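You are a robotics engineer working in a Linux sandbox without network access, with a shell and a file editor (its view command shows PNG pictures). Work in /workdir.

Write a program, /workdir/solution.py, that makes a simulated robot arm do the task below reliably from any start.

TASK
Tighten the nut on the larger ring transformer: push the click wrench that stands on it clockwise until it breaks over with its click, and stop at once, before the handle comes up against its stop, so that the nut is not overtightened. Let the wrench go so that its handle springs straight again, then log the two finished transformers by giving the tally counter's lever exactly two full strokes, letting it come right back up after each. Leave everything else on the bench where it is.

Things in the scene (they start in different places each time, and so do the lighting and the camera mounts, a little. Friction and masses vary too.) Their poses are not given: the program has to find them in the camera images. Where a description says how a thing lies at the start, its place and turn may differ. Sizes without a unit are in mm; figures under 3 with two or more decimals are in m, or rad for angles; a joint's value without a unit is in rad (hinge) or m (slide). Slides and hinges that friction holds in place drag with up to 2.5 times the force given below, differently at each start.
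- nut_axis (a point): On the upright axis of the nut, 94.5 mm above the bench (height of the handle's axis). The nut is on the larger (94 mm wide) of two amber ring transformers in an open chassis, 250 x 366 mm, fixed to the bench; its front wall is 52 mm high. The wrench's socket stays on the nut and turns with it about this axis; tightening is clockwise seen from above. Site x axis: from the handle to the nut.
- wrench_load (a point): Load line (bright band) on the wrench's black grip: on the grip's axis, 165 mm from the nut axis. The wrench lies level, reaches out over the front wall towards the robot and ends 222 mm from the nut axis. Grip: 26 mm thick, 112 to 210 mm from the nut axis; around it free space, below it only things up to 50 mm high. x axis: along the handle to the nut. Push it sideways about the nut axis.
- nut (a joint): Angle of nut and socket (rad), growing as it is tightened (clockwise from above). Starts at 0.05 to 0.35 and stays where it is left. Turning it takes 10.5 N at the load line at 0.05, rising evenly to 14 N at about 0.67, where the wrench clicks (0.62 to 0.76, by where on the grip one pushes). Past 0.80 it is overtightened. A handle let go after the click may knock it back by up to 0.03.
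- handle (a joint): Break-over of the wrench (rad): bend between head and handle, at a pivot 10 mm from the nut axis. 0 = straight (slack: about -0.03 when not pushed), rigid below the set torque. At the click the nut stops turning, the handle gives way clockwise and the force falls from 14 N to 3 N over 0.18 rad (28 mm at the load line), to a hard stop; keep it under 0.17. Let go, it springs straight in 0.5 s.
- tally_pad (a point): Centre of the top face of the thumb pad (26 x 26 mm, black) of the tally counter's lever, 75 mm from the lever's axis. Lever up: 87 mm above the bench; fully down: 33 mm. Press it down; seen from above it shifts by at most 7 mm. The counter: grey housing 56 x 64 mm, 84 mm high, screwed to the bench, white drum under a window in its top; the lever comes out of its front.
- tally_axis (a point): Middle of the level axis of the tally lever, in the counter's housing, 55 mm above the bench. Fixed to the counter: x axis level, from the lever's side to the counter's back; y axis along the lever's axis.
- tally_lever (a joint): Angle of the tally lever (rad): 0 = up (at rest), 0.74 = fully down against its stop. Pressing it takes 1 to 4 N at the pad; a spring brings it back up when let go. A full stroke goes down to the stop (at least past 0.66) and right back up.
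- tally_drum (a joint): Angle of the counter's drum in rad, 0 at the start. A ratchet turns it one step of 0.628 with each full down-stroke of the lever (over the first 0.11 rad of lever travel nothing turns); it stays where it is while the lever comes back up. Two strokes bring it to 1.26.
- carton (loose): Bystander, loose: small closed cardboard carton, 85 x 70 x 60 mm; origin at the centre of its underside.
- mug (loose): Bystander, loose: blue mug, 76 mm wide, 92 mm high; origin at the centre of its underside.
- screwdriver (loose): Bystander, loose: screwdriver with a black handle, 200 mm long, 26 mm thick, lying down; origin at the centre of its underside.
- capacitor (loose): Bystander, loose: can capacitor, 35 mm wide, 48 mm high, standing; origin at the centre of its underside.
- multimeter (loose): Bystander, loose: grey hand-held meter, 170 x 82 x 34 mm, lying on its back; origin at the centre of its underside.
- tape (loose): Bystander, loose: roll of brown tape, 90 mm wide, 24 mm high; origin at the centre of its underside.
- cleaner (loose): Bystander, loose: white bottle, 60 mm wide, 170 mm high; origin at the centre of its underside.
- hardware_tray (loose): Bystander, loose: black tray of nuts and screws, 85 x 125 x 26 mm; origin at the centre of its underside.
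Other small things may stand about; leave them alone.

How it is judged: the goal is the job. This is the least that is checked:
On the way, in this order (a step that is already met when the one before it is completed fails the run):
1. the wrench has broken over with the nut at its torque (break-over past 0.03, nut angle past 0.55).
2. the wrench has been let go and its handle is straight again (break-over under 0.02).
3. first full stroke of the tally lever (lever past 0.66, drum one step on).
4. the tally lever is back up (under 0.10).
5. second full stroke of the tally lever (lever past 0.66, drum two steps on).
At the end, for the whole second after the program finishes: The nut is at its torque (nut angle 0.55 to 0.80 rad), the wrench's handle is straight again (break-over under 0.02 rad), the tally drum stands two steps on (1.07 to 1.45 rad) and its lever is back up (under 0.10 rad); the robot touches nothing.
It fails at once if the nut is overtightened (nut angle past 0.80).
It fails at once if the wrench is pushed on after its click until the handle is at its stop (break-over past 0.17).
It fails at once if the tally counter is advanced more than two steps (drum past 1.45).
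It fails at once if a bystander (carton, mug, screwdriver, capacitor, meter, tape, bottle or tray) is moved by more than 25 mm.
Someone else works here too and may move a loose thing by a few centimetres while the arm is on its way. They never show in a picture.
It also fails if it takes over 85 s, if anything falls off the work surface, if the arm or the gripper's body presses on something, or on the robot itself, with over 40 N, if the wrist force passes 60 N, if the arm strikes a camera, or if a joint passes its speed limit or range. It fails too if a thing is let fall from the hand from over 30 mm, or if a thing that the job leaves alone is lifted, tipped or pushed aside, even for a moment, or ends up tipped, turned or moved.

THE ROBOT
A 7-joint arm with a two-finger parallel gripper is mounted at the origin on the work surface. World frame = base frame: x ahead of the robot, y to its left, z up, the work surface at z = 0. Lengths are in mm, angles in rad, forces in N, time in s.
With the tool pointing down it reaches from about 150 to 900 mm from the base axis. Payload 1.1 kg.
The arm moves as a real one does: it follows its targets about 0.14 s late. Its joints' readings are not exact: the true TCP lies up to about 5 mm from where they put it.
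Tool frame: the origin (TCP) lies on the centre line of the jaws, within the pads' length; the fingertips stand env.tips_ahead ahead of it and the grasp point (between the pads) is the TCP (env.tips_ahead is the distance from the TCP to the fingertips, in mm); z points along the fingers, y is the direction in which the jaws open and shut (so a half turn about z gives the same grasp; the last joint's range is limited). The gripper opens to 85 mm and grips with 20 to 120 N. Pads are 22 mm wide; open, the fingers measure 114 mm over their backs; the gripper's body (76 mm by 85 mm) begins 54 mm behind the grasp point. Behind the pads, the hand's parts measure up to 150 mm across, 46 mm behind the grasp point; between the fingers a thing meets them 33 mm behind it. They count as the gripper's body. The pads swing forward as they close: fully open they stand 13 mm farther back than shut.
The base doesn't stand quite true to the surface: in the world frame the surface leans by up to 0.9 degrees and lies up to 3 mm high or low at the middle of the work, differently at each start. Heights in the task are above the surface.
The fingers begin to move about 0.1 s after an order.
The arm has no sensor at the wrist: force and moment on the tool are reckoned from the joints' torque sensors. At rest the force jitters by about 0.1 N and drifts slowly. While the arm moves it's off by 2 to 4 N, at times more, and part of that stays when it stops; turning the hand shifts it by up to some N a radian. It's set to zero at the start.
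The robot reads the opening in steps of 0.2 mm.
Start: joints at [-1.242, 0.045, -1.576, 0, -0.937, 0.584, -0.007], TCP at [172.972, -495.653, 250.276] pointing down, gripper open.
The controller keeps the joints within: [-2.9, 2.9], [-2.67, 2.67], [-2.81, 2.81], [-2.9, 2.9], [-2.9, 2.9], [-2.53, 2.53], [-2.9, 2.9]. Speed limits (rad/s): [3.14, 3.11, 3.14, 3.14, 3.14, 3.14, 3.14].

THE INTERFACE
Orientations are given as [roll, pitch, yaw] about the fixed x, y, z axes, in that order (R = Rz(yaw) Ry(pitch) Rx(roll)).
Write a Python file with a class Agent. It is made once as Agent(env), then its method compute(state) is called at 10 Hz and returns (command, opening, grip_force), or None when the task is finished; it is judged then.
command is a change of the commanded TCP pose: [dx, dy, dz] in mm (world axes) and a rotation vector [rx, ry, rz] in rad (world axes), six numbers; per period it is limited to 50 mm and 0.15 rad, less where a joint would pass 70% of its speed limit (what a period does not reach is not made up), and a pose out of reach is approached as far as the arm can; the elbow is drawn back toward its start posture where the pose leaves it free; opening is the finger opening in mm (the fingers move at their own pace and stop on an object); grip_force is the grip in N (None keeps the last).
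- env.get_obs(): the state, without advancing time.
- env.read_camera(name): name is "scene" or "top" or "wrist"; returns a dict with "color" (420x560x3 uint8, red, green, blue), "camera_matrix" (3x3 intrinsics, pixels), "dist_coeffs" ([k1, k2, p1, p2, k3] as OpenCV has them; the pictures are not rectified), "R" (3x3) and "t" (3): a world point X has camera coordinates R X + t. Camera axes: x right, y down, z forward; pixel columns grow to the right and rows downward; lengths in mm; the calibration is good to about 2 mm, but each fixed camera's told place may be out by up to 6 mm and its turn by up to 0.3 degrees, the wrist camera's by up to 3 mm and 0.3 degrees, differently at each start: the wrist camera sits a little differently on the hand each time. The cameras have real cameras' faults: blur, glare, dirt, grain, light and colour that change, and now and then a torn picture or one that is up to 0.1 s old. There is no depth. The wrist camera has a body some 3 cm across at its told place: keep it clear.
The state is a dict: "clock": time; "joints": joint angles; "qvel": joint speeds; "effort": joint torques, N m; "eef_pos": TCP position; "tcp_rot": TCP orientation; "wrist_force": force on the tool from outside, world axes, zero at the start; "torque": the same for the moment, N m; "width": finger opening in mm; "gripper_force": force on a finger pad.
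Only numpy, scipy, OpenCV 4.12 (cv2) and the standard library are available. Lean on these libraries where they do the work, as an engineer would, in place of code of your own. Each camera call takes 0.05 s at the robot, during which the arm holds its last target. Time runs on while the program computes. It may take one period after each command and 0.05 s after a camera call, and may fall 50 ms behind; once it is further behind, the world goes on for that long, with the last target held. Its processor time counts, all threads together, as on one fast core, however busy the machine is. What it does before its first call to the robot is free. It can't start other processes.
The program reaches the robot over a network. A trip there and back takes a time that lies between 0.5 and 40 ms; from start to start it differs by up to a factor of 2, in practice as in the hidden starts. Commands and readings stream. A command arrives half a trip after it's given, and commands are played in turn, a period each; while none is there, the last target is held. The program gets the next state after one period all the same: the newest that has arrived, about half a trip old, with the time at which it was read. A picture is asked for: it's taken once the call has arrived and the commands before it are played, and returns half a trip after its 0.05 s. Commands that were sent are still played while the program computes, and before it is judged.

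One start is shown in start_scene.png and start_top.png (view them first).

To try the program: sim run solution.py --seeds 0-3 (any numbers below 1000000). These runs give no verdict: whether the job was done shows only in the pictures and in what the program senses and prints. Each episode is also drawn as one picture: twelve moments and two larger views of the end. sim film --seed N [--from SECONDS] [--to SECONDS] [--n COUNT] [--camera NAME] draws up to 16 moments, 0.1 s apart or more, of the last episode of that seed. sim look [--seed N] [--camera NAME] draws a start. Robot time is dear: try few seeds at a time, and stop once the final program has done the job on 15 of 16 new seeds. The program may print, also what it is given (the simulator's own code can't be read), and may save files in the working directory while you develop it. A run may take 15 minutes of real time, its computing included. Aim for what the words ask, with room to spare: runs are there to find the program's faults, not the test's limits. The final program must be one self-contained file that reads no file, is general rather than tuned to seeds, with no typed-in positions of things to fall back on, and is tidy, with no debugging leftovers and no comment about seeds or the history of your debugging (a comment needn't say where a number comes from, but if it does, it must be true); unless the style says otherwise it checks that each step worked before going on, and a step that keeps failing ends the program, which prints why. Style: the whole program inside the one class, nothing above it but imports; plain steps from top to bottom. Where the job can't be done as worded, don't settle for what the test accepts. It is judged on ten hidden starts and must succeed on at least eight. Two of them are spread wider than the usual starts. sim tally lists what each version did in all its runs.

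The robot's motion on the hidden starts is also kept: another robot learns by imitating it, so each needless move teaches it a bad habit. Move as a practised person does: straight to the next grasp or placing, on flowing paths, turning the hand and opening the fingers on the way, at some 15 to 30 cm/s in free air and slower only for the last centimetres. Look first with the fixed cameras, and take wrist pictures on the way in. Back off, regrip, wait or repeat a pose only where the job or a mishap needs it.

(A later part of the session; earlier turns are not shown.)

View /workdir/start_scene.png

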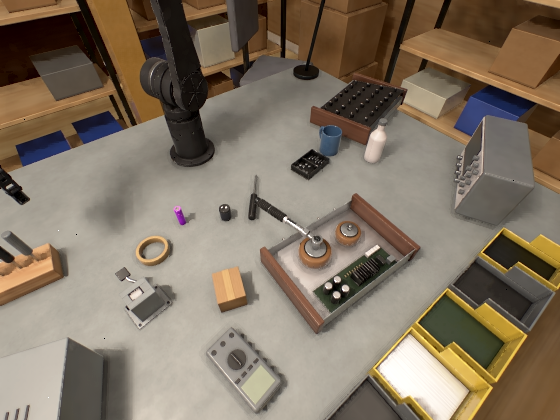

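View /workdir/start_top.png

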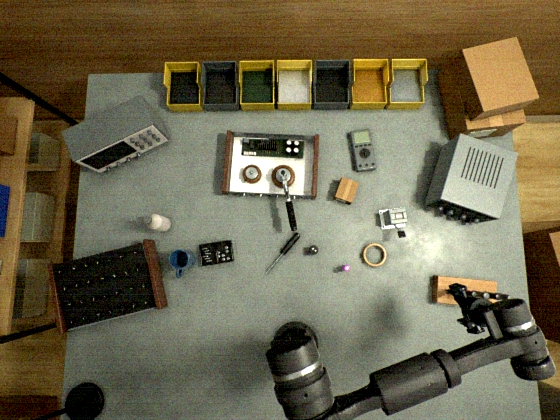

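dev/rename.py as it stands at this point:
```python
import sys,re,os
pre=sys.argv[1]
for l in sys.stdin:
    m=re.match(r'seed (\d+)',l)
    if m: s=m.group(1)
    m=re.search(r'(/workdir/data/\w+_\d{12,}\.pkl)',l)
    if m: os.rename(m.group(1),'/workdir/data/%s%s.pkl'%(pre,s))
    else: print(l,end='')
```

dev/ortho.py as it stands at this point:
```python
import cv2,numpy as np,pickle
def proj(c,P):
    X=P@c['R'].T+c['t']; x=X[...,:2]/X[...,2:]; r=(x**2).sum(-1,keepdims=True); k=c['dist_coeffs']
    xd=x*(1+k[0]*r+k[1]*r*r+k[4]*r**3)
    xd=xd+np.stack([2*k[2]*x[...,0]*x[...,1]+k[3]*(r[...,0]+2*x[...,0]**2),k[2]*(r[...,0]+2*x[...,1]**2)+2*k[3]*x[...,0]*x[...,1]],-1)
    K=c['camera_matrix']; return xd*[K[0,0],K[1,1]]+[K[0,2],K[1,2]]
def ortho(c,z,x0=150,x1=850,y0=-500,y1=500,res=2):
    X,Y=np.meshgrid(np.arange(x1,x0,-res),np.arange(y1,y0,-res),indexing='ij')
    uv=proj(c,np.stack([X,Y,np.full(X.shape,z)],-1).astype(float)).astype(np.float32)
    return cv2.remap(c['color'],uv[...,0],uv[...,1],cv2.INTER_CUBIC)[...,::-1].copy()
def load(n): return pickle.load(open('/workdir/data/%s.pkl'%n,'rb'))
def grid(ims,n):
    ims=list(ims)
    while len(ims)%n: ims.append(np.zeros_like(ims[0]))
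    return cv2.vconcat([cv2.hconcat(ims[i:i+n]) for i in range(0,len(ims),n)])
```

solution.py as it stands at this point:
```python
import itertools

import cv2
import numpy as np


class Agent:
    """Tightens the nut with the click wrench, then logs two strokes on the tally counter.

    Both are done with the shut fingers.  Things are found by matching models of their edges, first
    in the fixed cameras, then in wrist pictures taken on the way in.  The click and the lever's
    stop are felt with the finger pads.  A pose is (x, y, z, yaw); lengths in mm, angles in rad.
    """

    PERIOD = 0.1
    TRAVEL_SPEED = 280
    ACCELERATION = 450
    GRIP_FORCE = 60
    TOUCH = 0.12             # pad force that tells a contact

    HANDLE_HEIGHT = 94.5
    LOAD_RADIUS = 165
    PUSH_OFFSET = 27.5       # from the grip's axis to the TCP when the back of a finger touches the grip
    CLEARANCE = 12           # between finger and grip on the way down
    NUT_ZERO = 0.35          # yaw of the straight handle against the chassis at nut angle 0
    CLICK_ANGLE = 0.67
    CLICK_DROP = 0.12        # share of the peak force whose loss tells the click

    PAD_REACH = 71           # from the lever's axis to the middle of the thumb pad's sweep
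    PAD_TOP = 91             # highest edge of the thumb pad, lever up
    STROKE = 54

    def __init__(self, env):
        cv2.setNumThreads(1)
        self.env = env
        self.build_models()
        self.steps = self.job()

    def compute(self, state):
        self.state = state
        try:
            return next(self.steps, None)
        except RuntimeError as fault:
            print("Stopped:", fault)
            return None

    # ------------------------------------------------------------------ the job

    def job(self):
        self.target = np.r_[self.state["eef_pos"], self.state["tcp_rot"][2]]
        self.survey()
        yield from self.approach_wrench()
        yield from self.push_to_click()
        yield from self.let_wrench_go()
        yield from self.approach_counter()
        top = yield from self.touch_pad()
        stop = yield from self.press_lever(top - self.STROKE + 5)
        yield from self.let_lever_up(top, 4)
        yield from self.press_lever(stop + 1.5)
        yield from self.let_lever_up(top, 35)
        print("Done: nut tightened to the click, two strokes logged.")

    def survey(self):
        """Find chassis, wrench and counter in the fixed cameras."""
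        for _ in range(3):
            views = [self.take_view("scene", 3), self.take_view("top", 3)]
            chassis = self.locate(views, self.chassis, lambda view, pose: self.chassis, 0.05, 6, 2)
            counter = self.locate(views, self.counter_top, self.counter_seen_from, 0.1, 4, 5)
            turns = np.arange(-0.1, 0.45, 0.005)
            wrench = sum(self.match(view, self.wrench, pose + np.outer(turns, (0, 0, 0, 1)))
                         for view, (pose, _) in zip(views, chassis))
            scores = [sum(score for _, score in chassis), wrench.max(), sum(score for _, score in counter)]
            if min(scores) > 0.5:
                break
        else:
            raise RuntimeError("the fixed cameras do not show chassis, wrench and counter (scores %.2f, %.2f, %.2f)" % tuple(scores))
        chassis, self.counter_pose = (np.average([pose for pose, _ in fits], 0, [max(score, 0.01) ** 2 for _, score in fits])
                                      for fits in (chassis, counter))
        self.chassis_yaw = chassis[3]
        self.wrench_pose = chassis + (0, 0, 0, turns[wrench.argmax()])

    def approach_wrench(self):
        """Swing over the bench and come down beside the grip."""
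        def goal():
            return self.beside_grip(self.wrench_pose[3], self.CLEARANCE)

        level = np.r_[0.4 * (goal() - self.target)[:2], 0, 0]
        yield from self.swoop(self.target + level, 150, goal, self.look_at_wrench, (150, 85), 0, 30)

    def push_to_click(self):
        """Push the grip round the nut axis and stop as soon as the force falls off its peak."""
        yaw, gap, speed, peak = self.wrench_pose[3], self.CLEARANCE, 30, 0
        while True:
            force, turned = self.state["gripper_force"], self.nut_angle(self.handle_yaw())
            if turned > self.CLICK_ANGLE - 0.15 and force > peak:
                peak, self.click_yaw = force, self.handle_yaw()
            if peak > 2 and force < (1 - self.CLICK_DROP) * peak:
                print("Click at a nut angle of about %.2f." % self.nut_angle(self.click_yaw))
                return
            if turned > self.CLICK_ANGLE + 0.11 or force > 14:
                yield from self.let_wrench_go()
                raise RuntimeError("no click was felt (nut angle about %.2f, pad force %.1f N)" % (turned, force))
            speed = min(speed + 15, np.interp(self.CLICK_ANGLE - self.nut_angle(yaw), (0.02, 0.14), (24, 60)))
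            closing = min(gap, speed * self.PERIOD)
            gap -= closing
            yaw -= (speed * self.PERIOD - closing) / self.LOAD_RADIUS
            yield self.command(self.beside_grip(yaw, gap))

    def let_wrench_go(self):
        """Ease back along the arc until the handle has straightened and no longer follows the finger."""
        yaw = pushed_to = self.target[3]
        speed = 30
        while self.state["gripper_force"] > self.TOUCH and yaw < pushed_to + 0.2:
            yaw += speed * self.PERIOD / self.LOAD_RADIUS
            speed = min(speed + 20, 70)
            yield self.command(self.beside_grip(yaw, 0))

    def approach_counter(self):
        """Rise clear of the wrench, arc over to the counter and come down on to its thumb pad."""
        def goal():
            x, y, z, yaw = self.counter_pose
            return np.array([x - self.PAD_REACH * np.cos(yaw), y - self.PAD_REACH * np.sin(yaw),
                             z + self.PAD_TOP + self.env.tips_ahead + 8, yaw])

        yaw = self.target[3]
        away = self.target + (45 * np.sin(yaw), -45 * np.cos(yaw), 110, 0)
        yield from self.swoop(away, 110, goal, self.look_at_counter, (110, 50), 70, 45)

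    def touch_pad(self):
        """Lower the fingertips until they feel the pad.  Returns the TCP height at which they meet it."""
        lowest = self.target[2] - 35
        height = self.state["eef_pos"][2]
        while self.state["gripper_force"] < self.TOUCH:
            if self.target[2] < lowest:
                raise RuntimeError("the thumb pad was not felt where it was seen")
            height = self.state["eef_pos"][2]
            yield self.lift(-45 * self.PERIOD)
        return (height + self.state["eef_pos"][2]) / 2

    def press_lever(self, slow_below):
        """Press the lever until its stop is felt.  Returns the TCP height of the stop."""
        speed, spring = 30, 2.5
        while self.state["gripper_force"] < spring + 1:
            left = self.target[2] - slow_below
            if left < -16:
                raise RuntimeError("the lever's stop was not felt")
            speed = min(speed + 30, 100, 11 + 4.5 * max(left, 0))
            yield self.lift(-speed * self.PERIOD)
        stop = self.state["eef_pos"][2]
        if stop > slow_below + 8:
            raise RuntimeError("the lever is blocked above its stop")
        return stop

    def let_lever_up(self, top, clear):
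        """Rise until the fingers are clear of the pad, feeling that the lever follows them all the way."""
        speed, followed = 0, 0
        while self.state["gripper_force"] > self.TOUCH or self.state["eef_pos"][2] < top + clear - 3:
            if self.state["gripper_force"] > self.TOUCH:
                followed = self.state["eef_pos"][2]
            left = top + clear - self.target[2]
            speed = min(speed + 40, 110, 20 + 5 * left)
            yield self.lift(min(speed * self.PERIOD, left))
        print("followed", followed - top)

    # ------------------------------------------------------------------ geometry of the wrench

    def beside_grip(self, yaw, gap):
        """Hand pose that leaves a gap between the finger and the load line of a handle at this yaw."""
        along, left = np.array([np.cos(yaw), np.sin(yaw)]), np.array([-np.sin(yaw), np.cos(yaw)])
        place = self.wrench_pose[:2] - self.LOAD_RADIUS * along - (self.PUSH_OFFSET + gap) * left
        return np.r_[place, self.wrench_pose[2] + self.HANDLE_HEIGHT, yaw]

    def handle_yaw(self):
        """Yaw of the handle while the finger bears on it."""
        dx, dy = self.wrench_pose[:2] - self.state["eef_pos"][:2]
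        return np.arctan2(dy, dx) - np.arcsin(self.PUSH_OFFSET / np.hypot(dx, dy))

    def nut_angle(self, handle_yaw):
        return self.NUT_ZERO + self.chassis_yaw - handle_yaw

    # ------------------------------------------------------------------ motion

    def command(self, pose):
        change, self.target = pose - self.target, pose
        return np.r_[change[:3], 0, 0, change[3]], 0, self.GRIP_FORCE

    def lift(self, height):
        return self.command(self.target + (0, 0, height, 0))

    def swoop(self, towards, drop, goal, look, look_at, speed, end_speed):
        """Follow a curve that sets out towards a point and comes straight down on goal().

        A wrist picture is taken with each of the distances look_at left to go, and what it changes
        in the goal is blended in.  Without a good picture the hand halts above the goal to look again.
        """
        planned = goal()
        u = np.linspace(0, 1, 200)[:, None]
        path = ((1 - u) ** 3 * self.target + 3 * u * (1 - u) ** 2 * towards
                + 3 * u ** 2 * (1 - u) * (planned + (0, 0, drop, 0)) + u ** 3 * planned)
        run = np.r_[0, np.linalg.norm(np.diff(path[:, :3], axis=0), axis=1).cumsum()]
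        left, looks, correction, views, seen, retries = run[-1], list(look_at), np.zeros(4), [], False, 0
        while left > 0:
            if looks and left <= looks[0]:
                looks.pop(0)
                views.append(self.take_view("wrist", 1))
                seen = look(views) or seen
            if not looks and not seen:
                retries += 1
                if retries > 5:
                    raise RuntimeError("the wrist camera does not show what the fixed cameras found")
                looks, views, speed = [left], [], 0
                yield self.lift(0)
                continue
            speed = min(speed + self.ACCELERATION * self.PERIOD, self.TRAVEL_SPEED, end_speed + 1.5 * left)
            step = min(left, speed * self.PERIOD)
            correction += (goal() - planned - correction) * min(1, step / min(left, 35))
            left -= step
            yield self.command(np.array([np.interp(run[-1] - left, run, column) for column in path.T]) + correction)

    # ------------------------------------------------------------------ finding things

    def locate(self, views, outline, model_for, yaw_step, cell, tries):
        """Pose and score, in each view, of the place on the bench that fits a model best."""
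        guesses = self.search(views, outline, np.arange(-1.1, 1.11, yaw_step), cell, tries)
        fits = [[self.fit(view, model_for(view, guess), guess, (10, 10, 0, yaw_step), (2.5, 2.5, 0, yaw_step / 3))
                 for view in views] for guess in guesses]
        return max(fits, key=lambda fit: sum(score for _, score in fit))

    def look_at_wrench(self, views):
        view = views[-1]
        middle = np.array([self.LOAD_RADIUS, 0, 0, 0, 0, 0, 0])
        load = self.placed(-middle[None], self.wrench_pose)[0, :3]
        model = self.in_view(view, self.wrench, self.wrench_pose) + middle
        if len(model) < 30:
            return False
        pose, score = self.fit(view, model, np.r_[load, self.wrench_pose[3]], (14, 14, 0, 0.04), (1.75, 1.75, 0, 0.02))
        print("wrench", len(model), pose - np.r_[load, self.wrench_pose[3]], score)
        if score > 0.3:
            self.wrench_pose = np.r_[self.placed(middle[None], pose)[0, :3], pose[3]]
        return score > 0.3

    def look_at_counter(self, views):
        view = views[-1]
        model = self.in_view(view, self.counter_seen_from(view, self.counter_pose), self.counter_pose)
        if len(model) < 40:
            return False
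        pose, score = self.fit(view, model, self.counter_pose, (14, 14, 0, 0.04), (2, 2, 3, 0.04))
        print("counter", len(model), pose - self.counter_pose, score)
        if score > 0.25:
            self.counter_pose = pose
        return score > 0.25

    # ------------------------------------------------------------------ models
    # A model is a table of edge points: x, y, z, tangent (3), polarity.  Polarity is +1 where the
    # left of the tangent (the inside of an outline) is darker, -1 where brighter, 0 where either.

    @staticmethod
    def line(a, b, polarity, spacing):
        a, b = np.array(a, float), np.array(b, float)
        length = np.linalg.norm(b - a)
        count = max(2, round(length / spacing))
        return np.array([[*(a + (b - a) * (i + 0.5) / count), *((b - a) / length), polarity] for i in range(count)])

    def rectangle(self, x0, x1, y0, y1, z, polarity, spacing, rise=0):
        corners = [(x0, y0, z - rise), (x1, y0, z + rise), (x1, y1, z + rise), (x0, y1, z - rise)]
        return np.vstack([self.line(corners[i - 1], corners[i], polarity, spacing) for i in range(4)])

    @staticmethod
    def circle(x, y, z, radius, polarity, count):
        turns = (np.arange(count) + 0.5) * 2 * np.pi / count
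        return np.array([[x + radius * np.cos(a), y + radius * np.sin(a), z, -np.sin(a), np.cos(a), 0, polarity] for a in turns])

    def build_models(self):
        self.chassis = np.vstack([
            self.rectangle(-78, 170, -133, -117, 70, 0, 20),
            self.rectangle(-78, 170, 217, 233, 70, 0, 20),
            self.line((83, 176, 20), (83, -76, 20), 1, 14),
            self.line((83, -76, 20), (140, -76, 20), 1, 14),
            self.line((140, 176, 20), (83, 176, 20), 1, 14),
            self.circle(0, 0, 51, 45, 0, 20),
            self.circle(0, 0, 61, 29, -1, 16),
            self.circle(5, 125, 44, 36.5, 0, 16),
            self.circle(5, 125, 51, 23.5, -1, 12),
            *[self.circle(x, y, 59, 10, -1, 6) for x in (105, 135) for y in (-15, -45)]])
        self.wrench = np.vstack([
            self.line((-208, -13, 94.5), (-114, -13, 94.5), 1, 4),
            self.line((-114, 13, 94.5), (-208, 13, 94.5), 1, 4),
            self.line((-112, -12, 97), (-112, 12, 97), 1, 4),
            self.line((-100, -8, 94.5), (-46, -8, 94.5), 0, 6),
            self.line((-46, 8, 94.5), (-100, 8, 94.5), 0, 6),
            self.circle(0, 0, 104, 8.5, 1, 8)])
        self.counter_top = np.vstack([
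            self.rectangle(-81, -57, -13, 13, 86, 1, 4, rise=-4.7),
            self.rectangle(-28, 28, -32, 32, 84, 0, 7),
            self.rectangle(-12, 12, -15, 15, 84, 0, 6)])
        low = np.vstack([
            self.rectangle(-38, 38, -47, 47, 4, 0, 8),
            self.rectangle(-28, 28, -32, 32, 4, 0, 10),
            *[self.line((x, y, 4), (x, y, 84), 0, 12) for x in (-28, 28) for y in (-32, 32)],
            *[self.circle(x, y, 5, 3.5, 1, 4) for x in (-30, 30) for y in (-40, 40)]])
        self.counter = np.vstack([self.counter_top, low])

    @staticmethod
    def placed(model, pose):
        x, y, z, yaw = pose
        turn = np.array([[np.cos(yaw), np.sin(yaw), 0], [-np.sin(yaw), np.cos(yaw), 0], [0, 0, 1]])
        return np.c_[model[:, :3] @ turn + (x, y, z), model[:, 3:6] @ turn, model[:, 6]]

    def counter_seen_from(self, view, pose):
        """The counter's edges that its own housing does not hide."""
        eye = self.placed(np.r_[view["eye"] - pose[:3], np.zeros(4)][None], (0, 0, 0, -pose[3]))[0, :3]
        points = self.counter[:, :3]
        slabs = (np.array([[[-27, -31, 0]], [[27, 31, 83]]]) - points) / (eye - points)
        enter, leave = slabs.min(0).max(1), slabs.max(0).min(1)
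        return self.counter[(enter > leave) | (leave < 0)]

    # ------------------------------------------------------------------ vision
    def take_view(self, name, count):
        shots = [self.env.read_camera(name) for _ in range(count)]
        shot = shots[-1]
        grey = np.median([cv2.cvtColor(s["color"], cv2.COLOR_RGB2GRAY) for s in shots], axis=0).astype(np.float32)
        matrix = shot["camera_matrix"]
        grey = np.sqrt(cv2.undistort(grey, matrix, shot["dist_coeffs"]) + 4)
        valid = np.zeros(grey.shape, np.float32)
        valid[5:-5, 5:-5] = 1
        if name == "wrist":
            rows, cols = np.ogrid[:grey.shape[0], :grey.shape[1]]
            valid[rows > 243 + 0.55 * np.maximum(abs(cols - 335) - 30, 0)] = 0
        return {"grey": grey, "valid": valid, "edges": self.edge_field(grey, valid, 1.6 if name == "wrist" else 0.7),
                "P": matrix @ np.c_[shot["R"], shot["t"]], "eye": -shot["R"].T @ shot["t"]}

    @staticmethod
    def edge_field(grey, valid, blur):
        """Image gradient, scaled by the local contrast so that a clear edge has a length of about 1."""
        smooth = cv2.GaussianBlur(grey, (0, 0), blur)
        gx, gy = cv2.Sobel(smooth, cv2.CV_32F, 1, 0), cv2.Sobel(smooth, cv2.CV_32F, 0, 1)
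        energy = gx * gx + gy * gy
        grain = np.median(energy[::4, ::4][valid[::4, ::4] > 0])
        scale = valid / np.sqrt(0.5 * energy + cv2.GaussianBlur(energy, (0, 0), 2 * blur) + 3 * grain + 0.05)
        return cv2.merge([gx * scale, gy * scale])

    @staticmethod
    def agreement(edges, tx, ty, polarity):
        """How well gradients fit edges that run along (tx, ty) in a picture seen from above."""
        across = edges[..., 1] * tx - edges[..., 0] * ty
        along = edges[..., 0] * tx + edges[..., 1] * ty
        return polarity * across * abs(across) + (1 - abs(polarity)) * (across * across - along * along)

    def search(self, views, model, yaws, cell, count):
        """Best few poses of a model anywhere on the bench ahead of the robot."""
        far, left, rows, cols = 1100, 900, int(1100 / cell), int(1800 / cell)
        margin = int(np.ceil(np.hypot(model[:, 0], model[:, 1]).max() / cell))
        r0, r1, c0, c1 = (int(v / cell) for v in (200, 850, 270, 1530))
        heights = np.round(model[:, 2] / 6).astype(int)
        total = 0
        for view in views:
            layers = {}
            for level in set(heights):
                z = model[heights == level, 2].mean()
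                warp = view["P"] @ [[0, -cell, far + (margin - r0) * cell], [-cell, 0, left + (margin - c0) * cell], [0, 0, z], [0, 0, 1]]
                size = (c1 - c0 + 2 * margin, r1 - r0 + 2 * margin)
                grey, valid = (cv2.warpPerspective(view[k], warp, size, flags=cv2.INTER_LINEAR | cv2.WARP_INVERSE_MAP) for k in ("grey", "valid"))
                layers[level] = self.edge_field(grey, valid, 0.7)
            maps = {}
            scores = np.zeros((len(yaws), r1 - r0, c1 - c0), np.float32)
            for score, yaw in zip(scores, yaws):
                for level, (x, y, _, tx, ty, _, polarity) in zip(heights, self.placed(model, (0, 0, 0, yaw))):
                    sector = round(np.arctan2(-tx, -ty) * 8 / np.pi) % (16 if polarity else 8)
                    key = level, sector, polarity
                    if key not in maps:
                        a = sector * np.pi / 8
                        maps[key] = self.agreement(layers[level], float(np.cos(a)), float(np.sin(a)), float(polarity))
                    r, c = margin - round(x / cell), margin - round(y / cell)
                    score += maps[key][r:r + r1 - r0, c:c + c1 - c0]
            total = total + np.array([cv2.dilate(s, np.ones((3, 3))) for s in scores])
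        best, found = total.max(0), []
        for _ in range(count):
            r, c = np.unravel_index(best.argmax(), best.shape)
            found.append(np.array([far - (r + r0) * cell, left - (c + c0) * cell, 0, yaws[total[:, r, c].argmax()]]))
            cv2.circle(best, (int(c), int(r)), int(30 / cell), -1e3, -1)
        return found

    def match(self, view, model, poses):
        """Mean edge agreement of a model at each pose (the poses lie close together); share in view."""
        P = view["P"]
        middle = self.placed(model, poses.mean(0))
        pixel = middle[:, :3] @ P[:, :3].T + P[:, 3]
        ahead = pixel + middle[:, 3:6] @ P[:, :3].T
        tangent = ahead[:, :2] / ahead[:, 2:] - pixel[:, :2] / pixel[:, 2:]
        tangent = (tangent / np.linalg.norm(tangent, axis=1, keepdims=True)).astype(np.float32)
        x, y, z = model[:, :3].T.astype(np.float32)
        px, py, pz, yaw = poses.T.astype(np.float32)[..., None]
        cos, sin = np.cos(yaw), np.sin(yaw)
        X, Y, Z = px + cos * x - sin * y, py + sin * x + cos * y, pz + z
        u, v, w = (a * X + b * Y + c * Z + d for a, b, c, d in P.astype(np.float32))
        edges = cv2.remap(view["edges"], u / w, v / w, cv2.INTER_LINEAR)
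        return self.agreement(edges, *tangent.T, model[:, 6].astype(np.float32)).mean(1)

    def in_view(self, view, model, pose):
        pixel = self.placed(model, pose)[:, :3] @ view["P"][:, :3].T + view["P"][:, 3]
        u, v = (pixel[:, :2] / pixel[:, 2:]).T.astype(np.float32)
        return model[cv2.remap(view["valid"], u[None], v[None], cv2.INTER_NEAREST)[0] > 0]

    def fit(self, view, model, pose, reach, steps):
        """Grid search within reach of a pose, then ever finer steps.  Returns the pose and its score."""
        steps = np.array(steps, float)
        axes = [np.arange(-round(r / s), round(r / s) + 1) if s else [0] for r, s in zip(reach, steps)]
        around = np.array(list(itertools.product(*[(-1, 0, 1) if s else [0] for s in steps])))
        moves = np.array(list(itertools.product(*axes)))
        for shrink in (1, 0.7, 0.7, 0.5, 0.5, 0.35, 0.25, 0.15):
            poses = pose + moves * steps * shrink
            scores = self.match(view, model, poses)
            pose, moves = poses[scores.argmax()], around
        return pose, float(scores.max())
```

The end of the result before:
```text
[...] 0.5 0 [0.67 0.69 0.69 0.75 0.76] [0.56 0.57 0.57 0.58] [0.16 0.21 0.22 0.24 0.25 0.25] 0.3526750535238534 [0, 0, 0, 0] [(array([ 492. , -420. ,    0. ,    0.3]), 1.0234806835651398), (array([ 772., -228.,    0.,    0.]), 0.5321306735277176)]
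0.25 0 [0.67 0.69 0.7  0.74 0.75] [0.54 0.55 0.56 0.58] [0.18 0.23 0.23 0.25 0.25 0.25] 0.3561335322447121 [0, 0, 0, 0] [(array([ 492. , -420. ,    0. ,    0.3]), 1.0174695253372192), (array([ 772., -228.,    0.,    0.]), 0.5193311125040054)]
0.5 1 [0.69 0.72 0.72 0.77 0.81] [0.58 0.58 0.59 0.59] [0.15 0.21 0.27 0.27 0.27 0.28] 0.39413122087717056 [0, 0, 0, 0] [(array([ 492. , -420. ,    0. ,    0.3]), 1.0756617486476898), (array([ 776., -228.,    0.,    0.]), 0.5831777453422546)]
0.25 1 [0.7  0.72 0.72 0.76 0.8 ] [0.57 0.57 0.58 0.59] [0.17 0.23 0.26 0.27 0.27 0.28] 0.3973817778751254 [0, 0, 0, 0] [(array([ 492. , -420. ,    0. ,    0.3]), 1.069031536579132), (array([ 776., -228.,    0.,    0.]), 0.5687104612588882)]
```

```bash
cd /workdir; python3 - <<'E'
s=open('solution.py').read()
s=s.replace("self.rectangle(-81, -57, -13, 13, 86, 1, 4, rise=-4.7)","self.rectangle(-81, -57, -13, 13, 86, 0.3, 4, rise=-4.7)")
s=s.replace('''            self.rectangle(-12, 12, -15, 15, 84, 0, 6)])
        low = np.vstack([
''','''            self.rectangle(-9, 9, -12, 12, 80, -1, 5)])
        low = np.vstack([
            self.rectangle(-12, 12, -15, 15, 84, 0, 8),
''')
open('solution.py','w').write(s)
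E
cat > dev/wrap.txt <<'E'


import pickle, time
class Tap:
    def __init__(s, env, a): s.env=env; s.a=a; s.tips_ahead=env.tips_ahead
    def read_camera(s,n):
        c=s.env.read_camera(n); s.a.pics.append((s.a.tag(),n,c,len(s.a.log))); return c
class Agent(Base):
    def __init__(s, env):
        s.log=[]; s.pics=[]; super().__init__(Tap(env,s))
    def tag(s):
        g=getattr(s.steps,'gi_yieldfrom',None) if not s.steps.gi_running else None
        return g.__name__ if g else ''
    def compute(s, st):
        t=time.process_time(); c=super().compute(st)
        s.log.append(dict(st,cmd=s.target.copy(),tag=s.tag(),cpu=time.process_time()-t,wp=getattr(s,'wrench_pose',None),cp=getattr(s,'counter_pose',None),cy=getattr(s,'chassis_yaw',None)))
        if c is None:
            for n in ('wrist','top','scene'): s.env.read_camera(n)
            fn='/workdir/data/r_%d.pkl'%time.time_ns(); pickle.dump((s.log,s.pics),open(fn,'wb')); print(fn)
        return c
E
cat > dev/go.sh <<'E'
cd /workdir; sed 's/^class Agent:/class Base:/' ${2:-solution.py} > dev/logged.py; cat dev/wrap.txt >> dev/logged.py
sim run dev/logged.py --seeds $1 | python3 dev/rename.py r
E
cat > dev/show.py <<'E'
from ortho import *
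import sys
np.set_printoptions(precision=2,suppress=True,linewidth=200)
log,pics=load('r'+sys.argv[1]); p=None
for k,l in enumerate(log):
    a=l['cmd'][3];R=np.array([[np.cos(a),np.sin(a),0],[-np.sin(a),np.cos(a),0],[0,0,1]])
    v=np.linalg.norm(l['eef_pos']-p['eef_pos'])/(l['clock']-p['clock']) if p else 0; p=l
    print('%.2f'%l['clock'],l['tag'][:12],l['cmd'],l['eef_pos'].round(1),'v%.0f'%v,(R@l['wrist_force']).round(1),'%.2f'%l['gripper_force'],'cpu%.0f'%(l['cpu']*1e3),'PIC'*any(q[3]==k for q in pics))
E
bash dev/go.sh 0-2; cd dev; python3 show.py 0
```

```text
seed 0: ran (17.27 s, 0.71 s of it while the program computed)
  peaks (forces smoothed over 0.04 s; joint_speed as a share of its limit): {'wrist_N': 19.03, 'joint_speed': 0.29}
  printed:
    wrench 74 [1.3125 3.9375 0.     0.02  ] 0.6415354609489441
    wrench 71 [-0.7875 -3.5     0.      0.014 ] 0.5766252279281616
    Click at a nut angle of about 0.60.
    counter 130 [ 2.2   -1.5    0.75  -0.012] 0.5999837517738342
    counter 128 [-0.6  0.2  0.3  0. ] 0.4583694040775299
    followed 0.682555729144255
    followed -7.952605857101673
    Done: nut tightened to the click, two strokes logged.
seed 1: ran (17.64 s, 0.57 s of it while the program computed)
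  peaks (forces smoothed over 0.04 s; joint_speed as a share of its limit): {'wrist_N': 22.49, 'joint_speed': 0.29}
  printed:
    wrench 57 [3.5  5.95 0.   0.  ] 0.59676194190979
    wrench 67 [-1.225 -1.925  0.     0.017] 0.8181200623512268
    Click at a nut angle of about 0.60.
    counter 139 [-2.3   -3.6    0.3   -0.006] 0.5591946840286255
    counter 121 [0.  0.4 0.6 0. ] 0.6776717901229858
    followed -0.6053968024419163
    followed -10.16007200945917
    Done: nut tightened to the click, two strokes logged.
seed 2: ran (16.4 s, 0.71 s of it while the program computed)
  peaks (forces smoothed over 0.04 s; joint_speed as a share of its limit): {'wrist_N': 21.3, 'joint_speed': 0.25}
  printed:
    wrench 74 [ 0.4375 -0.7875  0.      0.014 ] 0.5340934991836548
    wrench 72 [-5.775  7.7    0.    -0.008] 0.6591311693191528
    Click at a nut angle of about 0.62.
    counter 103 [-1.    -7.1   -7.05  -0.022] 0.5740834474563599
    counter 130 [ 1.     0.2   -2.4    0.048] 0.512563169002533
    followed 1.881967461696064
    followed -3.70274058664198
    Done: nut tightened to the click, two strokes logged.
seed 0 drawn, picture: /workdir/pics/film_36_0.png
seed 1 drawn, picture: /workdir/pics/film_36_1.png
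seed 2 drawn, picture: /workdir/pics/film_36_2.png
3 run
0.00 approach_wre [ 174.56 -491.12  249.59   -1.23] [ 172.9 -495.3  249.6] v0 [0. 0. 0.] 0.00 cpu1356 PIC
1.19 approach_wre [ 177.92 -482.77  249.59   -1.23] [ 172.9 -495.3  249.6] v0 [ 0.1 -0.1 -0.2] 0.00 cpu0 
1.29 approach_wre [ 182.95 -470.24  249.57   -1.23] [ 173.5 -494.4  250.8] v16 [ 1.4 -1.   0.7] 0.00 cpu0 
1.39 approach_wre [ 189.67 -453.54  249.53   -1.23] [ 176.1 -488.2  251. ] v66 [ 0.5 -1.1 -1. ] 0.00 cpu0 
1.49 approach_wre [ 198.06 -432.67  249.44   -1.22] [ 180.4 -477.1  250.6] v119 [ 0.7 -0.7 -0.9] 0.00 cpu0 
1.59 approach_wre [ 208.14 -407.62  249.27   -1.21] [ 186.6 -462.1  250.5] v162 [-0.5 -1.2 -0.5] 0.00 cpu0 
1.69 approach_wre [ 218.58 -381.64  248.98   -1.2 ] [ 194.3 -443.2  250.5] v204 [-0.5 -1.5 -1.9] 0.00 cpu0 
1.79 approach_wre [ 229.03 -355.66  248.58   -1.18] [ 203.6 -420.4  250.5] v246 [-0.3 -0.3 -1.9] 0.00 cpu0 
1.89 approach_wre [ 239.47 -329.69  248.04   -1.16] [ 213.8 -395.2  250.4] v272 [-0.6 -0.  -1.7] 0.00 cpu0 
1.99 approach_wre [ 249.92 -303.72  247.34   -1.13] [ 224.2 -369.2  250.2] v279 [-0.8  0.3 -2.1] 0.00 cpu0 
2.09 approach_wre [ 260.36 -277.75  246.47   -1.11] [ 234.7 -343.3  249.7] v280 [-1.3 -2.  -2.8] 0.00 cpu0 
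2.19 approach_wre [ 270.8  -251.8   245.41   -1.08] [ 245.1 -317.3  249.1] v280 [-0.5 -1.2 -1.2] 0.00 cpu0 
2.29 approach_wre [ 281.23 -225.84  244.12   -1.05] [ 255.5 -291.4  248.3] v280 [-3.  -2.9 -0.8] 0.00 cpu0 
2.39 approach_wre [ 291.66 -199.91  242.59   -1.02] [ 265.9 -265.4  247.3] v280 [-1.3 -2.8 -2.7] 0.00 cpu0 
2.49 approach_wre [ 302.09 -173.98  240.77   -0.99] [ 276.3 -239.5  246.1] v280 [ 0.  -2.6 -3.1] 0.00 cpu0 
2.59 approach_wre [ 312.51 -148.08  238.65   -0.95] [ 286.7 -213.6  244.7] v279 [-1.1 -1.2 -1.1] 0.00 cpu0 
2.69 approach_wre [ 322.91 -122.2   236.18   -0.92] [ 297.1 -187.7  243. ] v279 [-1.3 -3.3 -1.4] 0.00 cpu1 
2.79 approach_wre [333.3  -96.36 233.3   -0.88] [ 307.5 -161.9  241. ] v279 [-2.2 -2.5 -0.7] 0.00 cpu0 
2.89 approach_wre [343.67 -70.57 229.97  -0.84] [ 317.8 -136.   238.7] v279 [-1.4 -2.4 -0.7] 0.00 cpu0 
2.99 approach_wre [354.02 -44.84 226.1   -0.8 ] [ 327.1 -109.8  236.7] v278 [-2.8 -1.8 -1.4] 0.00 cpu0 
3.09 approach_wre [364.33 -19.2  221.6   -0.76] [336.9 -84.  234.6] v277 [-1.9 -1.5 -1.3] 0.00 cpu0 
3.19 approach_wre [374.59   6.32 216.36  -0.72] [346.5 -58.3 230.3] v278 [-1.5 -3.5 -0.5] 0.00 cpu0 
3.29 approach_wre [384.78  31.66 210.21  -0.68] [355.  -32.6 224.3] v277 [-3.6 -3.4 -0.1] 0.00 cpu0 
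3.39 approach_wre [394.87  56.75 202.95  -0.64] [364.9  -7.3 219.1] v276 [-4.  -4.1 -0.3] 0.00 cpu0 
3.49 approach_wre [404.8   81.44 194.26  -0.6 ] [375.2  17.8 213.7] v277 [-6.7 -3.4  0.3] 0.00 cpu0 
3.59 approach_wre [413.74 103.65 184.6   -0.56] [385.3  42.7 207.1] v277 [-4.9 -2.3 -1.4] 0.00 cpu0 
3.69 approach_wre [422.33 124.12 174.77  -0.51] [395.3  67.3 199.4] v277 [-5.2 -3.3 -1.5] 0.00 cpu17 PIC
3.86 approach_wre [428.64 139.52 164.89  -0.48] [407.6  99.5 186. ] v222 [-4.8 -5.3  0. ] 0.00 cpu0 
3.96 approach_wre [433.46 151.39 155.12  -0.45] [414.9 113.4 180.3] v167 [-6.1 -4.3  0.5] 0.00 cpu0 
4.06 approach_wre [436.99 158.97 145.64  -0.43] [422.3 129.7 171.4] v200 [-6.6 -1.5  0.1] 0.00 cpu18 PIC
4.22 approach_wre [439.62 164.87 136.65  -0.42] [429.6 148.2 157. ] v148 [-4.5 -2.1 -0.4] 0.00 cpu0 
4.33 approach_wre [441.5  169.17 128.33  -0.4 ] [433.9 154.4 151.2] v95 [-5.9 -3.4 -1.8] 0.00 cpu0 
4.42 approach_wre [442.77 172.11 120.8   -0.4 ] [437.8 160.8 142.7] v114 [-5.9 -3.1 -1.9] 0.00 cpu0 
4.53 approach_wre [443.6  173.99 114.13  -0.39] [440.4 166.1 133.8] v107 [-5.2 -4.3  0.7] 0.00 cpu0 
4.62 approach_wre [444.11 175.08 108.31  -0.39] [443.2 170.3 126.5] v88 [-6.5 -4.4  0.2] 0.00 cpu0 
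4.72 approach_wre [444.39 175.66 103.29  -0.39] [445.6 173.3 120.4] v72 [-6.4 -3.4  0.5] 0.00 cpu0 
4.83 approach_wre [444.53 175.89  98.99  -0.39] [445.6 174.6 113.6] v69 [-6.1 -3.6 -0.4] 0.00 cpu0 
4.92 approach_wre [444.57 175.9   95.31  -0.38] [445.2 175.2 107.4] v62 [-6.1 -3.  -0.9] 0.00 cpu0 
5.03 approach_wre [444.58 175.89  94.5   -0.38] [445.  175.4 102.4] v51 [-6.8 -3.7 -0.9] 0.00 cpu0 
5.12 push_to_clic [446.26 180.06  94.5   -0.38] [444.9 175.5  98.3] v41 [-6.3 -4.  -0.6] 0.00 cpu1 
5.22 push_to_clic [448.51 185.62  94.5   -0.38] [444.6 175.5  95.9] v24 [-6.5 -4.8  0.4] 0.00 cpu0 
5.33 push_to_clic [450.13 191.45  94.5   -0.41] [444.1 177.2  94. ] v25 [-6.  -4.7 -1.2] 0.00 cpu0 
5.42 push_to_clic [451.72 197.32  94.5   -0.45] [445.4 181.6  93. ] v48 [-5.8 -6.  -0.7] 0.00 cpu0 
5.53 push_to_clic [453.52 203.13  94.5   -0.48] [448.2 187.6  93.7] v66 [ -1.5 -10.8  -2.3] 2.39 cpu0 
5.62 push_to_clic [455.53 208.87  94.5   -0.52] [448.8 190.7  93.4] v32 [  1.3 -16.6  -1.3] 5.83 cpu0 
5.72 push_to_clic [457.75 214.53  94.5   -0.56] [450.2 195.6  93.2] v50 [  3.7 -16.4   0.6] 5.88 cpu0 
5.83 push_to_clic [460.18 220.11  94.5   -0.59] [452.1 201.2  93.2] v60 [  2.3 -15.6  -0.2] 5.95 cpu0 
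5.92 push_to_clic [462.8  225.6   94.5   -0.63] [454.2 206.8  93.2] v60 [  4.9 -15.9   0.2] 6.01 cpu0 
6.03 push_to_clic [465.62 230.99  94.5   -0.67] [456.5 212.3  93.2] v59 [  4.3 -15.    0.5] 6.08 cpu0 
6.12 push_to_clic [468.64 236.27  94.5   -0.7 ] [458.9 217.6  93.2] v58 [  5.1 -14.8  -0.6] 6.17 cpu0 
6.22 push_to_clic [471.45 240.82  94.5   -0.73] [461.5 222.8  93.2] v58 [  7.5 -15.7   0.3] 6.24 cpu0 
6.33 push_to_clic [473.86 244.47  94.5   -0.76] [464.3 227.9  93.1] v58 [  6.5 -14.6   1.3] 6.31 cpu0 
6.42 push_to_clic [475.89 247.41  94.5   -0.78] [467.1 232.6  93.1] v55 [  7.3 -15.4   2.6] 6.38 cpu0 
6.53 push_to_clic [477.61 249.79  94.5   -0.8 ] [469.5 236.5  93.1] v47 [  8.1 -15.7   2.7] 6.44 cpu0 
6.62 push_to_clic [479.06 251.74  94.5   -0.81] [471.7 239.7  93. ] v38 [  7.4 -15.9   3.5] 6.49 cpu0 
6.72 push_to_clic [480.55 253.66  94.5   -0.83] [473.4 242.3  93. ] v31 [  7.5 -14.6   3. ] 6.53 cpu0 
6.83 push_to_clic [482.06 255.57  94.5   -0.84] [474.9 244.4  93. ] v26 [  6.7 -15.4   2.9] 6.44 cpu0 
6.92 push_to_clic [483.6  257.46  94.5   -0.86] [476.5 246.5  93. ] v26 [  5.4 -14.3   3.3] 6.06 cpu0 
7.03 let_wrench_g [481.68 255.1   94.5   -0.84] [478.2 248.7  93.1] v27 [  5.3 -14.8   1.9] 5.63 cpu0 
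7.12 let_wrench_g [478.58 251.09  94.5   -0.81] [480.  250.7  93.2] v27 [  3.3 -13.5   3.2] 5.13 cpu0 
7.22 let_wrench_g [474.44 245.33  94.5   -0.77] [480.4 251.1  93.2] v6 [  3.7 -13.3   3. ] 4.90 cpu0 
7.33 let_wrench_g [470.55 239.39  94.5   -0.72] [479.1 250.2  93.1] v16 [  4.  -12.7   1.7] 4.89 cpu0 
7.42 let_wrench_g [466.91 233.3   94.5   -0.68] [475.8 246.1  92.9] v53 [  4.5 -13.6   1.4] 5.59 cpu0 
7.53 let_wrench_g [463.54 227.05  94.5   -0.64] [472.3 240.8  93. ] v63 [-0.3 -6.2  2. ] 3.04 cpu0 
7.62 approach_cou [461.17 222.28 104.66  -0.64] [470.8 237.9  93.8] v34 [-3.2  1.1 -2.2] 0.00 cpu0 
7.72 approach_cou [458.62 212.41 116.94  -0.63] [467.4 232.6  94.2] v63 [-3.6  0.5 -3.2] 0.00 cpu0 
7.83 approach_cou [456.35 196.61 129.76  -0.61] [464.1 226.7  99. ] v82 [-3.9 -0.7 -3. ] 0.00 cpu0 
7.92 approach_cou [454.61 174.98 142.13  -0.59] [461.8 218.8 110.3] v140 [-3.4 -0.5 -3.3] 0.00 cpu0 
8.03 approach_cou [453.5  149.25 153.07  -0.56] [459.6 205.5 123.9] v191 [-5.  -0.8 -1.2] 0.00 cpu0 
8.12 approach_cou [452.97 122.67 161.85  -0.53] [458.1 186.9 136.9] v228 [-5.4 -0.2 -0.9] 0.00 cpu0 
8.22 approach_cou [452.86  95.6  169.01  -0.49] [456.9 163.5 148.7] v263 [-6.4 -2.3  0.2] 0.00 cpu0 
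8.32 approach_cou [453.05  68.23 174.86  -0.46] [456.2 137.4 158.8] v279 [-5.3 -3.7  1.3] 0.00 cpu0 
8.43 approach_cou [453.48  40.64 179.61  -0.43] [456.  110.5 166.9] v282 [-6.1 -2.2 -0.5] 0.00 cpu0 
8.53 approach_cou [454.1   12.9  183.38  -0.39] [456.   83.1 173.5] v282 [-5.4 -2.  -1.4] 0.00 cpu0 
8.62 approach_cou [454.88 -14.94 186.25  -0.36] [456.3  55.5 178.9] v281 [-6.2 -3.1 -2.1] 0.00 cpu0 
8.72 approach_cou [455.8  -42.85 188.25  -0.32] [456.1  27.6 182.4] v281 [-5.8 -1.6 -0.4] 0.00 cpu0 
8.82 approach_cou [456.84 -70.81 189.4   -0.28] [454.9  -0.2 183.9] v279 [-6.9 -0.8 -1.7] 0.00 cpu0 
8.93 approach_cou [457.98 -98.78 189.66  -0.25] [455.1 -28.  186.5] v279 [-6.2 -1.6 -0.4] 0.00 cpu0 
9.03 approach_cou [ 459.21 -126.75  188.99   -0.21] [456.  -55.9 189.8] v280 [-8.3 -3.9 -1.3] 0.00 cpu0 
9.12 approach_cou [ 460.53 -154.66  187.27   -0.17] [456.  -83.5 190.8] v277 [-7.7 -1.7 -0.4] 0.00 cpu0 
9.22 approach_cou [ 461.91 -182.47  184.34   -0.14] [ 457.2 -111.3  190.7] v278 [-8.5 -2.3  0.8] 0.00 cpu0 
9.32 approach_cou [ 463.31 -209.07  180.1    -0.1 ] [ 458.5 -139.2  189.5] v279 [-6.9 -0.6  0.1] 0.00 cpu0 
9.43 approach_cou [ 464.53 -231.42  175.1    -0.07] [ 459.9 -166.9  187.3] v278 [-9.1 -2.5 -1.5] 0.00 cpu0 
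9.53 approach_cou [ 466.8  -250.41  169.91   -0.05] [ 461.3 -193.9  183.8] v273 [-6.5 -2.4 -1.5] 0.00 cpu22 PIC
9.69 approach_cou [ 468.15 -265.92  163.97   -0.04] [ 462.6 -227.5  176.8] v206 [-8.1 -4.2 -0.7] 0.00 cpu0 
9.79 approach_cou [ 469.09 -278.45  157.54   -0.02] [ 464.  -240.6  173.7] v135 [-8.6 -2.9 -0.4] 0.00 cpu0 
9.89 approach_cou [ 469.59 -288.22  150.86   -0.01] [ 466.1 -256.5  168.8] v168 [-8.7 -3.6  1.5] 0.00 cpu18 PIC
10.06 approach_cou [ 469.99 -295.55  143.94    0.  ] [ 466.9 -275.5  159.5] v127 [-8.9 -2.   0.4] 0.00 cpu0 
10.16 approach_cou [ 470.26 -300.61  137.02    0.01] [ 467.8 -282.7  155.4] v83 [-7.4 -0.9  1.3] 0.00 cpu0 
10.26 approach_cou [ 470.42 -303.68  130.42    0.01] [ 469.  -291.1  149. ] v106 [-8.  -3.2  0.1] 0.00 cpu0 
10.36 approach_cou [ 470.48 -305.17  124.4     0.01] [ 469.5 -297.6  141.4] v100 [-8.1 -3.7  1.4] 0.00 cpu0 
10.46 approach_cou [ 470.48 -305.58  119.15    0.01] [ 470.2 -302.1  134.7] v81 [-7.9 -1.5 -0.4] 0.00 cpu0 
10.56 approach_cou [ 470.48 -305.58  119.05    0.01] [ 471.7 -305.3  129.7] v62 [-8.9 -1.4  0.2] 0.00 cpu0 
10.66 touch_pad [ 470.48 -305.58  114.55    0.01] [ 472.6 -306.9  124.9] v51 [-7.1 -3.1  0.6] 0.00 cpu0 
10.76 touch_pad [ 470.48 -305.58  110.05    0.01] [ 471.6 -306.4  121.3] v38 [-8.4 -2.5  1.4] 0.00 cpu0 
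10.86 touch_pad [ 470.48 -305.58  105.55    0.01] [ 471.6 -306.4  118.4] v29 [-8.2 -2.   2.3] 0.00 cpu0 
10.96 touch_pad [ 470.48 -305.58  101.05    0.01] [ 471.3 -306.2  113.8] v46 [-7.9 -1.9  0.4] 0.00 cpu0 
11.06 press_lever [ 470.48 -305.58   95.05    0.01] [ 470.8 -306.   108.9] v49 [-8.3 -2.8  1.4] 0.43 cpu0 
11.16 press_lever [ 470.48 -305.58   86.05    0.01] [ 470.6 -305.9  104.2] v47 [-9.8 -2.7  0.2] 0.48 cpu0 
11.26 press_lever [ 470.48 -305.58   76.05    0.01] [ 470.4 -305.9   98.9] v53 [-12.2  -3.7   3. ] 1.55 cpu0 
11.36 press_lever [ 470.48 -305.58   68.8     0.01] [ 470.4 -305.9   91.5] v74 [-13.3  -2.6   2.5] 1.68 cpu0 
11.46 press_lever [ 470.48 -305.58   64.81    0.01] [ 470.1 -305.8   81.9] v97 [-11.9  -3.7   2.8] 2.05 cpu0 
11.56 press_lever [ 470.48 -305.58   62.62    0.01] [ 470.  -305.8   73.1] v88 [-11.2  -2.1   3.7] 2.31 cpu0 
11.66 press_lever [ 470.48 -305.58   61.41    0.01] [ 470.5 -305.9   67.4] v56 [-9.3 -0.2  4.5] 2.27 cpu0 
11.76 press_lever [ 470.48 -305.58   60.31    0.01] [ 470.9 -305.9   64.6] v29 [-8.1 -0.   5. ] 2.27 cpu0 
11.86 press_lever [ 470.48 -305.58   59.21    0.01] [ 471.2 -306.    63.1] v15 [-6.8  1.   4.6] 2.25 cpu0 
11.96 press_lever [ 470.48 -305.58   58.11    0.01] [ 471.3 -306.1   62.1] v11 [-5.7  1.1  4.5] 2.25 cpu0 
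12.06 press_lever [ 470.48 -305.58   57.01    0.01] [ 471.4 -306.2   61. ] v10 [-5.8  0.7  4.4] 2.26 cpu0 
12.16 press_lever [ 470.48 -305.58   55.91    0.01] [ 471.6 -306.3   60. ] v11 [-5.7  0.7  4.7] 2.26 cpu0 
12.26 press_lever [ 470.48 -305.58   54.81    0.01] [ 471.7 -306.4   59. ] v10 [-6.1  0.7  4.7] 2.27 cpu0 
12.36 press_lever [ 470.48 -305.58   53.71    0.01] [ 471.9 -306.5   57.9] v10 [-6.3  0.8  5.2] 2.27 cpu0 
12.46 let_lever_up [ 470.48 -305.58   57.71    0.01] [ 472.  -306.5   57.2] v8 [-7.5  2.  12.4] 5.95 cpu0 
12.56 let_lever_up [ 470.48 -305.58   65.71    0.01] [ 472.  -306.6   57.1] v2 [-7.9  2.6 16.5] 7.87 cpu0 
12.66 let_lever_up [ 470.48 -305.58   76.71    0.01] [ 472.  -306.6   57.1] v0 [-7.5  2.8 16.7] 7.84 cpu0 
12.76 let_lever_up [ 470.48 -305.58   87.71    0.01] [ 471.5 -306.3   58.6] v16 [-6.2 -2.1  1.4] 1.06 cpu0 
12.86 let_lever_up [ 470.48 -305.58   98.71    0.01] [ 469.3 -304.9   65.9] v77 [-7.6 -4.5 -0.4] 0.94 cpu0 
12.96 let_lever_up [ 470.48 -305.58  109.05    0.01] [ 468.9 -304.6   78.4] v126 [-8.9 -4.1  0.1] 0.77 cpu0 
13.06 let_lever_up [ 470.48 -305.58  114.21    0.01] [ 470.2 -305.4   91.6] v133 [-6.  -2.4 -0.3] 0.46 cpu0 
13.16 let_lever_up [ 470.48 -305.58  115.38    0.01] [ 471.4 -306.2  103.7] v122 [-6.5 -2.3 -0.6] 0.38 cpu0 
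13.26 let_lever_up [ 470.48 -305.58  115.38    0.01] [ 471.7 -306.4  112.1] v84 [-7.8 -3.9 -1.6] 0.32 cpu0 
13.36 press_lever [ 470.48 -305.58  109.38    0.01] [ 470.9 -305.9  115.2] v33 [-9.5 -4.2 -1.4] 0.00 cpu0 
13.46 press_lever [ 470.48 -305.58  100.38    0.01] [ 470.6 -305.7  115.5] v5 [-9.9 -3.8 -1.9] 0.00 cpu0 
13.56 press_lever [ 470.48 -305.58   90.38    0.01] [ 470.6 -305.7  115.4] v1 [-10.1  -3.8  -0.9] 0.00 cpu0 
13.66 press_lever [ 470.48 -305.58   80.38    0.01] [ 472.1 -307.1  110.6] v53 [-9.9 -4.9  1.1] 0.40 cpu0 
13.76 press_lever [ 470.48 -305.58   70.38    0.01] [ 471.3 -306.8   99.6] v110 [-9.5 -4.5  2.8] 1.60 cpu0 
13.86 press_lever [ 470.48 -305.58   64.03    0.01] [ 470.1 -306.4   87.8] v119 [-11.1  -3.8   5.1] 1.74 cpu0 
13.96 press_lever [ 470.48 -305.58   60.53    0.01] [ 469.7 -306.2   76.8] v110 [-14.6  -3.6   5.4] 2.31 cpu0 
14.06 press_lever [ 470.48 -305.58   58.61    0.01] [ 470.1 -306.3   68.3] v85 [-10.    0.4   4.7] 2.27 cpu0 
14.16 press_lever [ 470.48 -305.58   57.51    0.01] [ 470.7 -306.6   63.4] v49 [-7.7  1.6  5.5] 2.22 cpu0 
14.26 press_lever [ 470.48 -305.58   56.41    0.01] [ 471.  -306.8   60.9] v26 [-8.   1.1  6.1] 2.23 cpu0 
14.36 press_lever [ 470.48 -305.58   55.31    0.01] [ 471.1 -306.9   59.5] v14 [-7.9  0.7  5.9] 2.23 cpu0 
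14.46 press_lever [ 470.48 -305.58   54.21    0.01] [ 471.3 -307.    58.4] v11 [-7.7 -0.1  6. ] 2.24 cpu0 
14.56 press_lever [ 470.48 -305.58   53.11    0.01] [ 471.4 -307.1   57.4] v10 [-8.1 -0.5  6.2] 2.25 cpu0 
14.66 let_lever_up [ 470.48 -305.58   57.11    0.01] [ 471.5 -307.2   56.9] v5 [-9.1  1.1 14.8] 6.67 cpu0 
14.76 let_lever_up [ 470.48 -305.58   65.11    0.01] [ 471.6 -307.2   56.8] v2 [-9.7  1.8 18.7] 8.69 cpu0 
14.86 let_lever_up [ 470.48 -305.58   76.11    0.01] [ 471.6 -307.2   56.8] v0 [-9.8  1.7 18.8] 8.65 cpu0 
14.96 let_lever_up [ 470.48 -305.58   87.11    0.01] [ 471.1 -306.9   58.3] v16 [-7.9 -3.   1.6] 1.04 cpu0 
15.06 let_lever_up [ 470.48 -305.58   98.11    0.01] [ 468.8 -305.5   65.2] v74 [-10.   -5.   -0.1] 0.93 cpu0 
15.16 let_lever_up [ 470.48 -305.58  109.11    0.01] [ 468.3 -305.1   77.6] v125 [-12.1  -4.1  -0.4] 0.77 cpu0 
15.26 let_lever_up [ 470.48 -305.58  120.11    0.01] [ 469.5 -305.9   90.9] v133 [-8.8 -2.8 -0.2] 0.47 cpu0 
15.36 let_lever_up [ 470.48 -305.58  131.11    0.01] [ 470.8 -306.8  103.4] v127 [-7.5 -3.7 -1.8] 0.38 cpu0 
15.46 let_lever_up [ 470.48 -305.58  140.74    0.01] [ 470.6 -306.7  115. ] v115 [-9.1 -3.4 -2.4] 0.00 cpu0 
15.56 let_lever_up [ 470.48 -305.58  145.56    0.01] [ 470.2 -306.2  125.8] v109 [-8.7 -4.7 -2.6] 0.00 cpu0 
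15.66 let_lever_up [ 470.48 -305.58  146.38    0.01] [ 470.5 -306.3  136.2] v104 [-5.9 -2.8 -3.1] 0.00 cpu0 
15.76  [ 470.48 -305.58  146.38    0.01] [ 470.8 -306.5  143.7] v75 [-5.6 -1.8 -2.1] 0.00 cpu0
```

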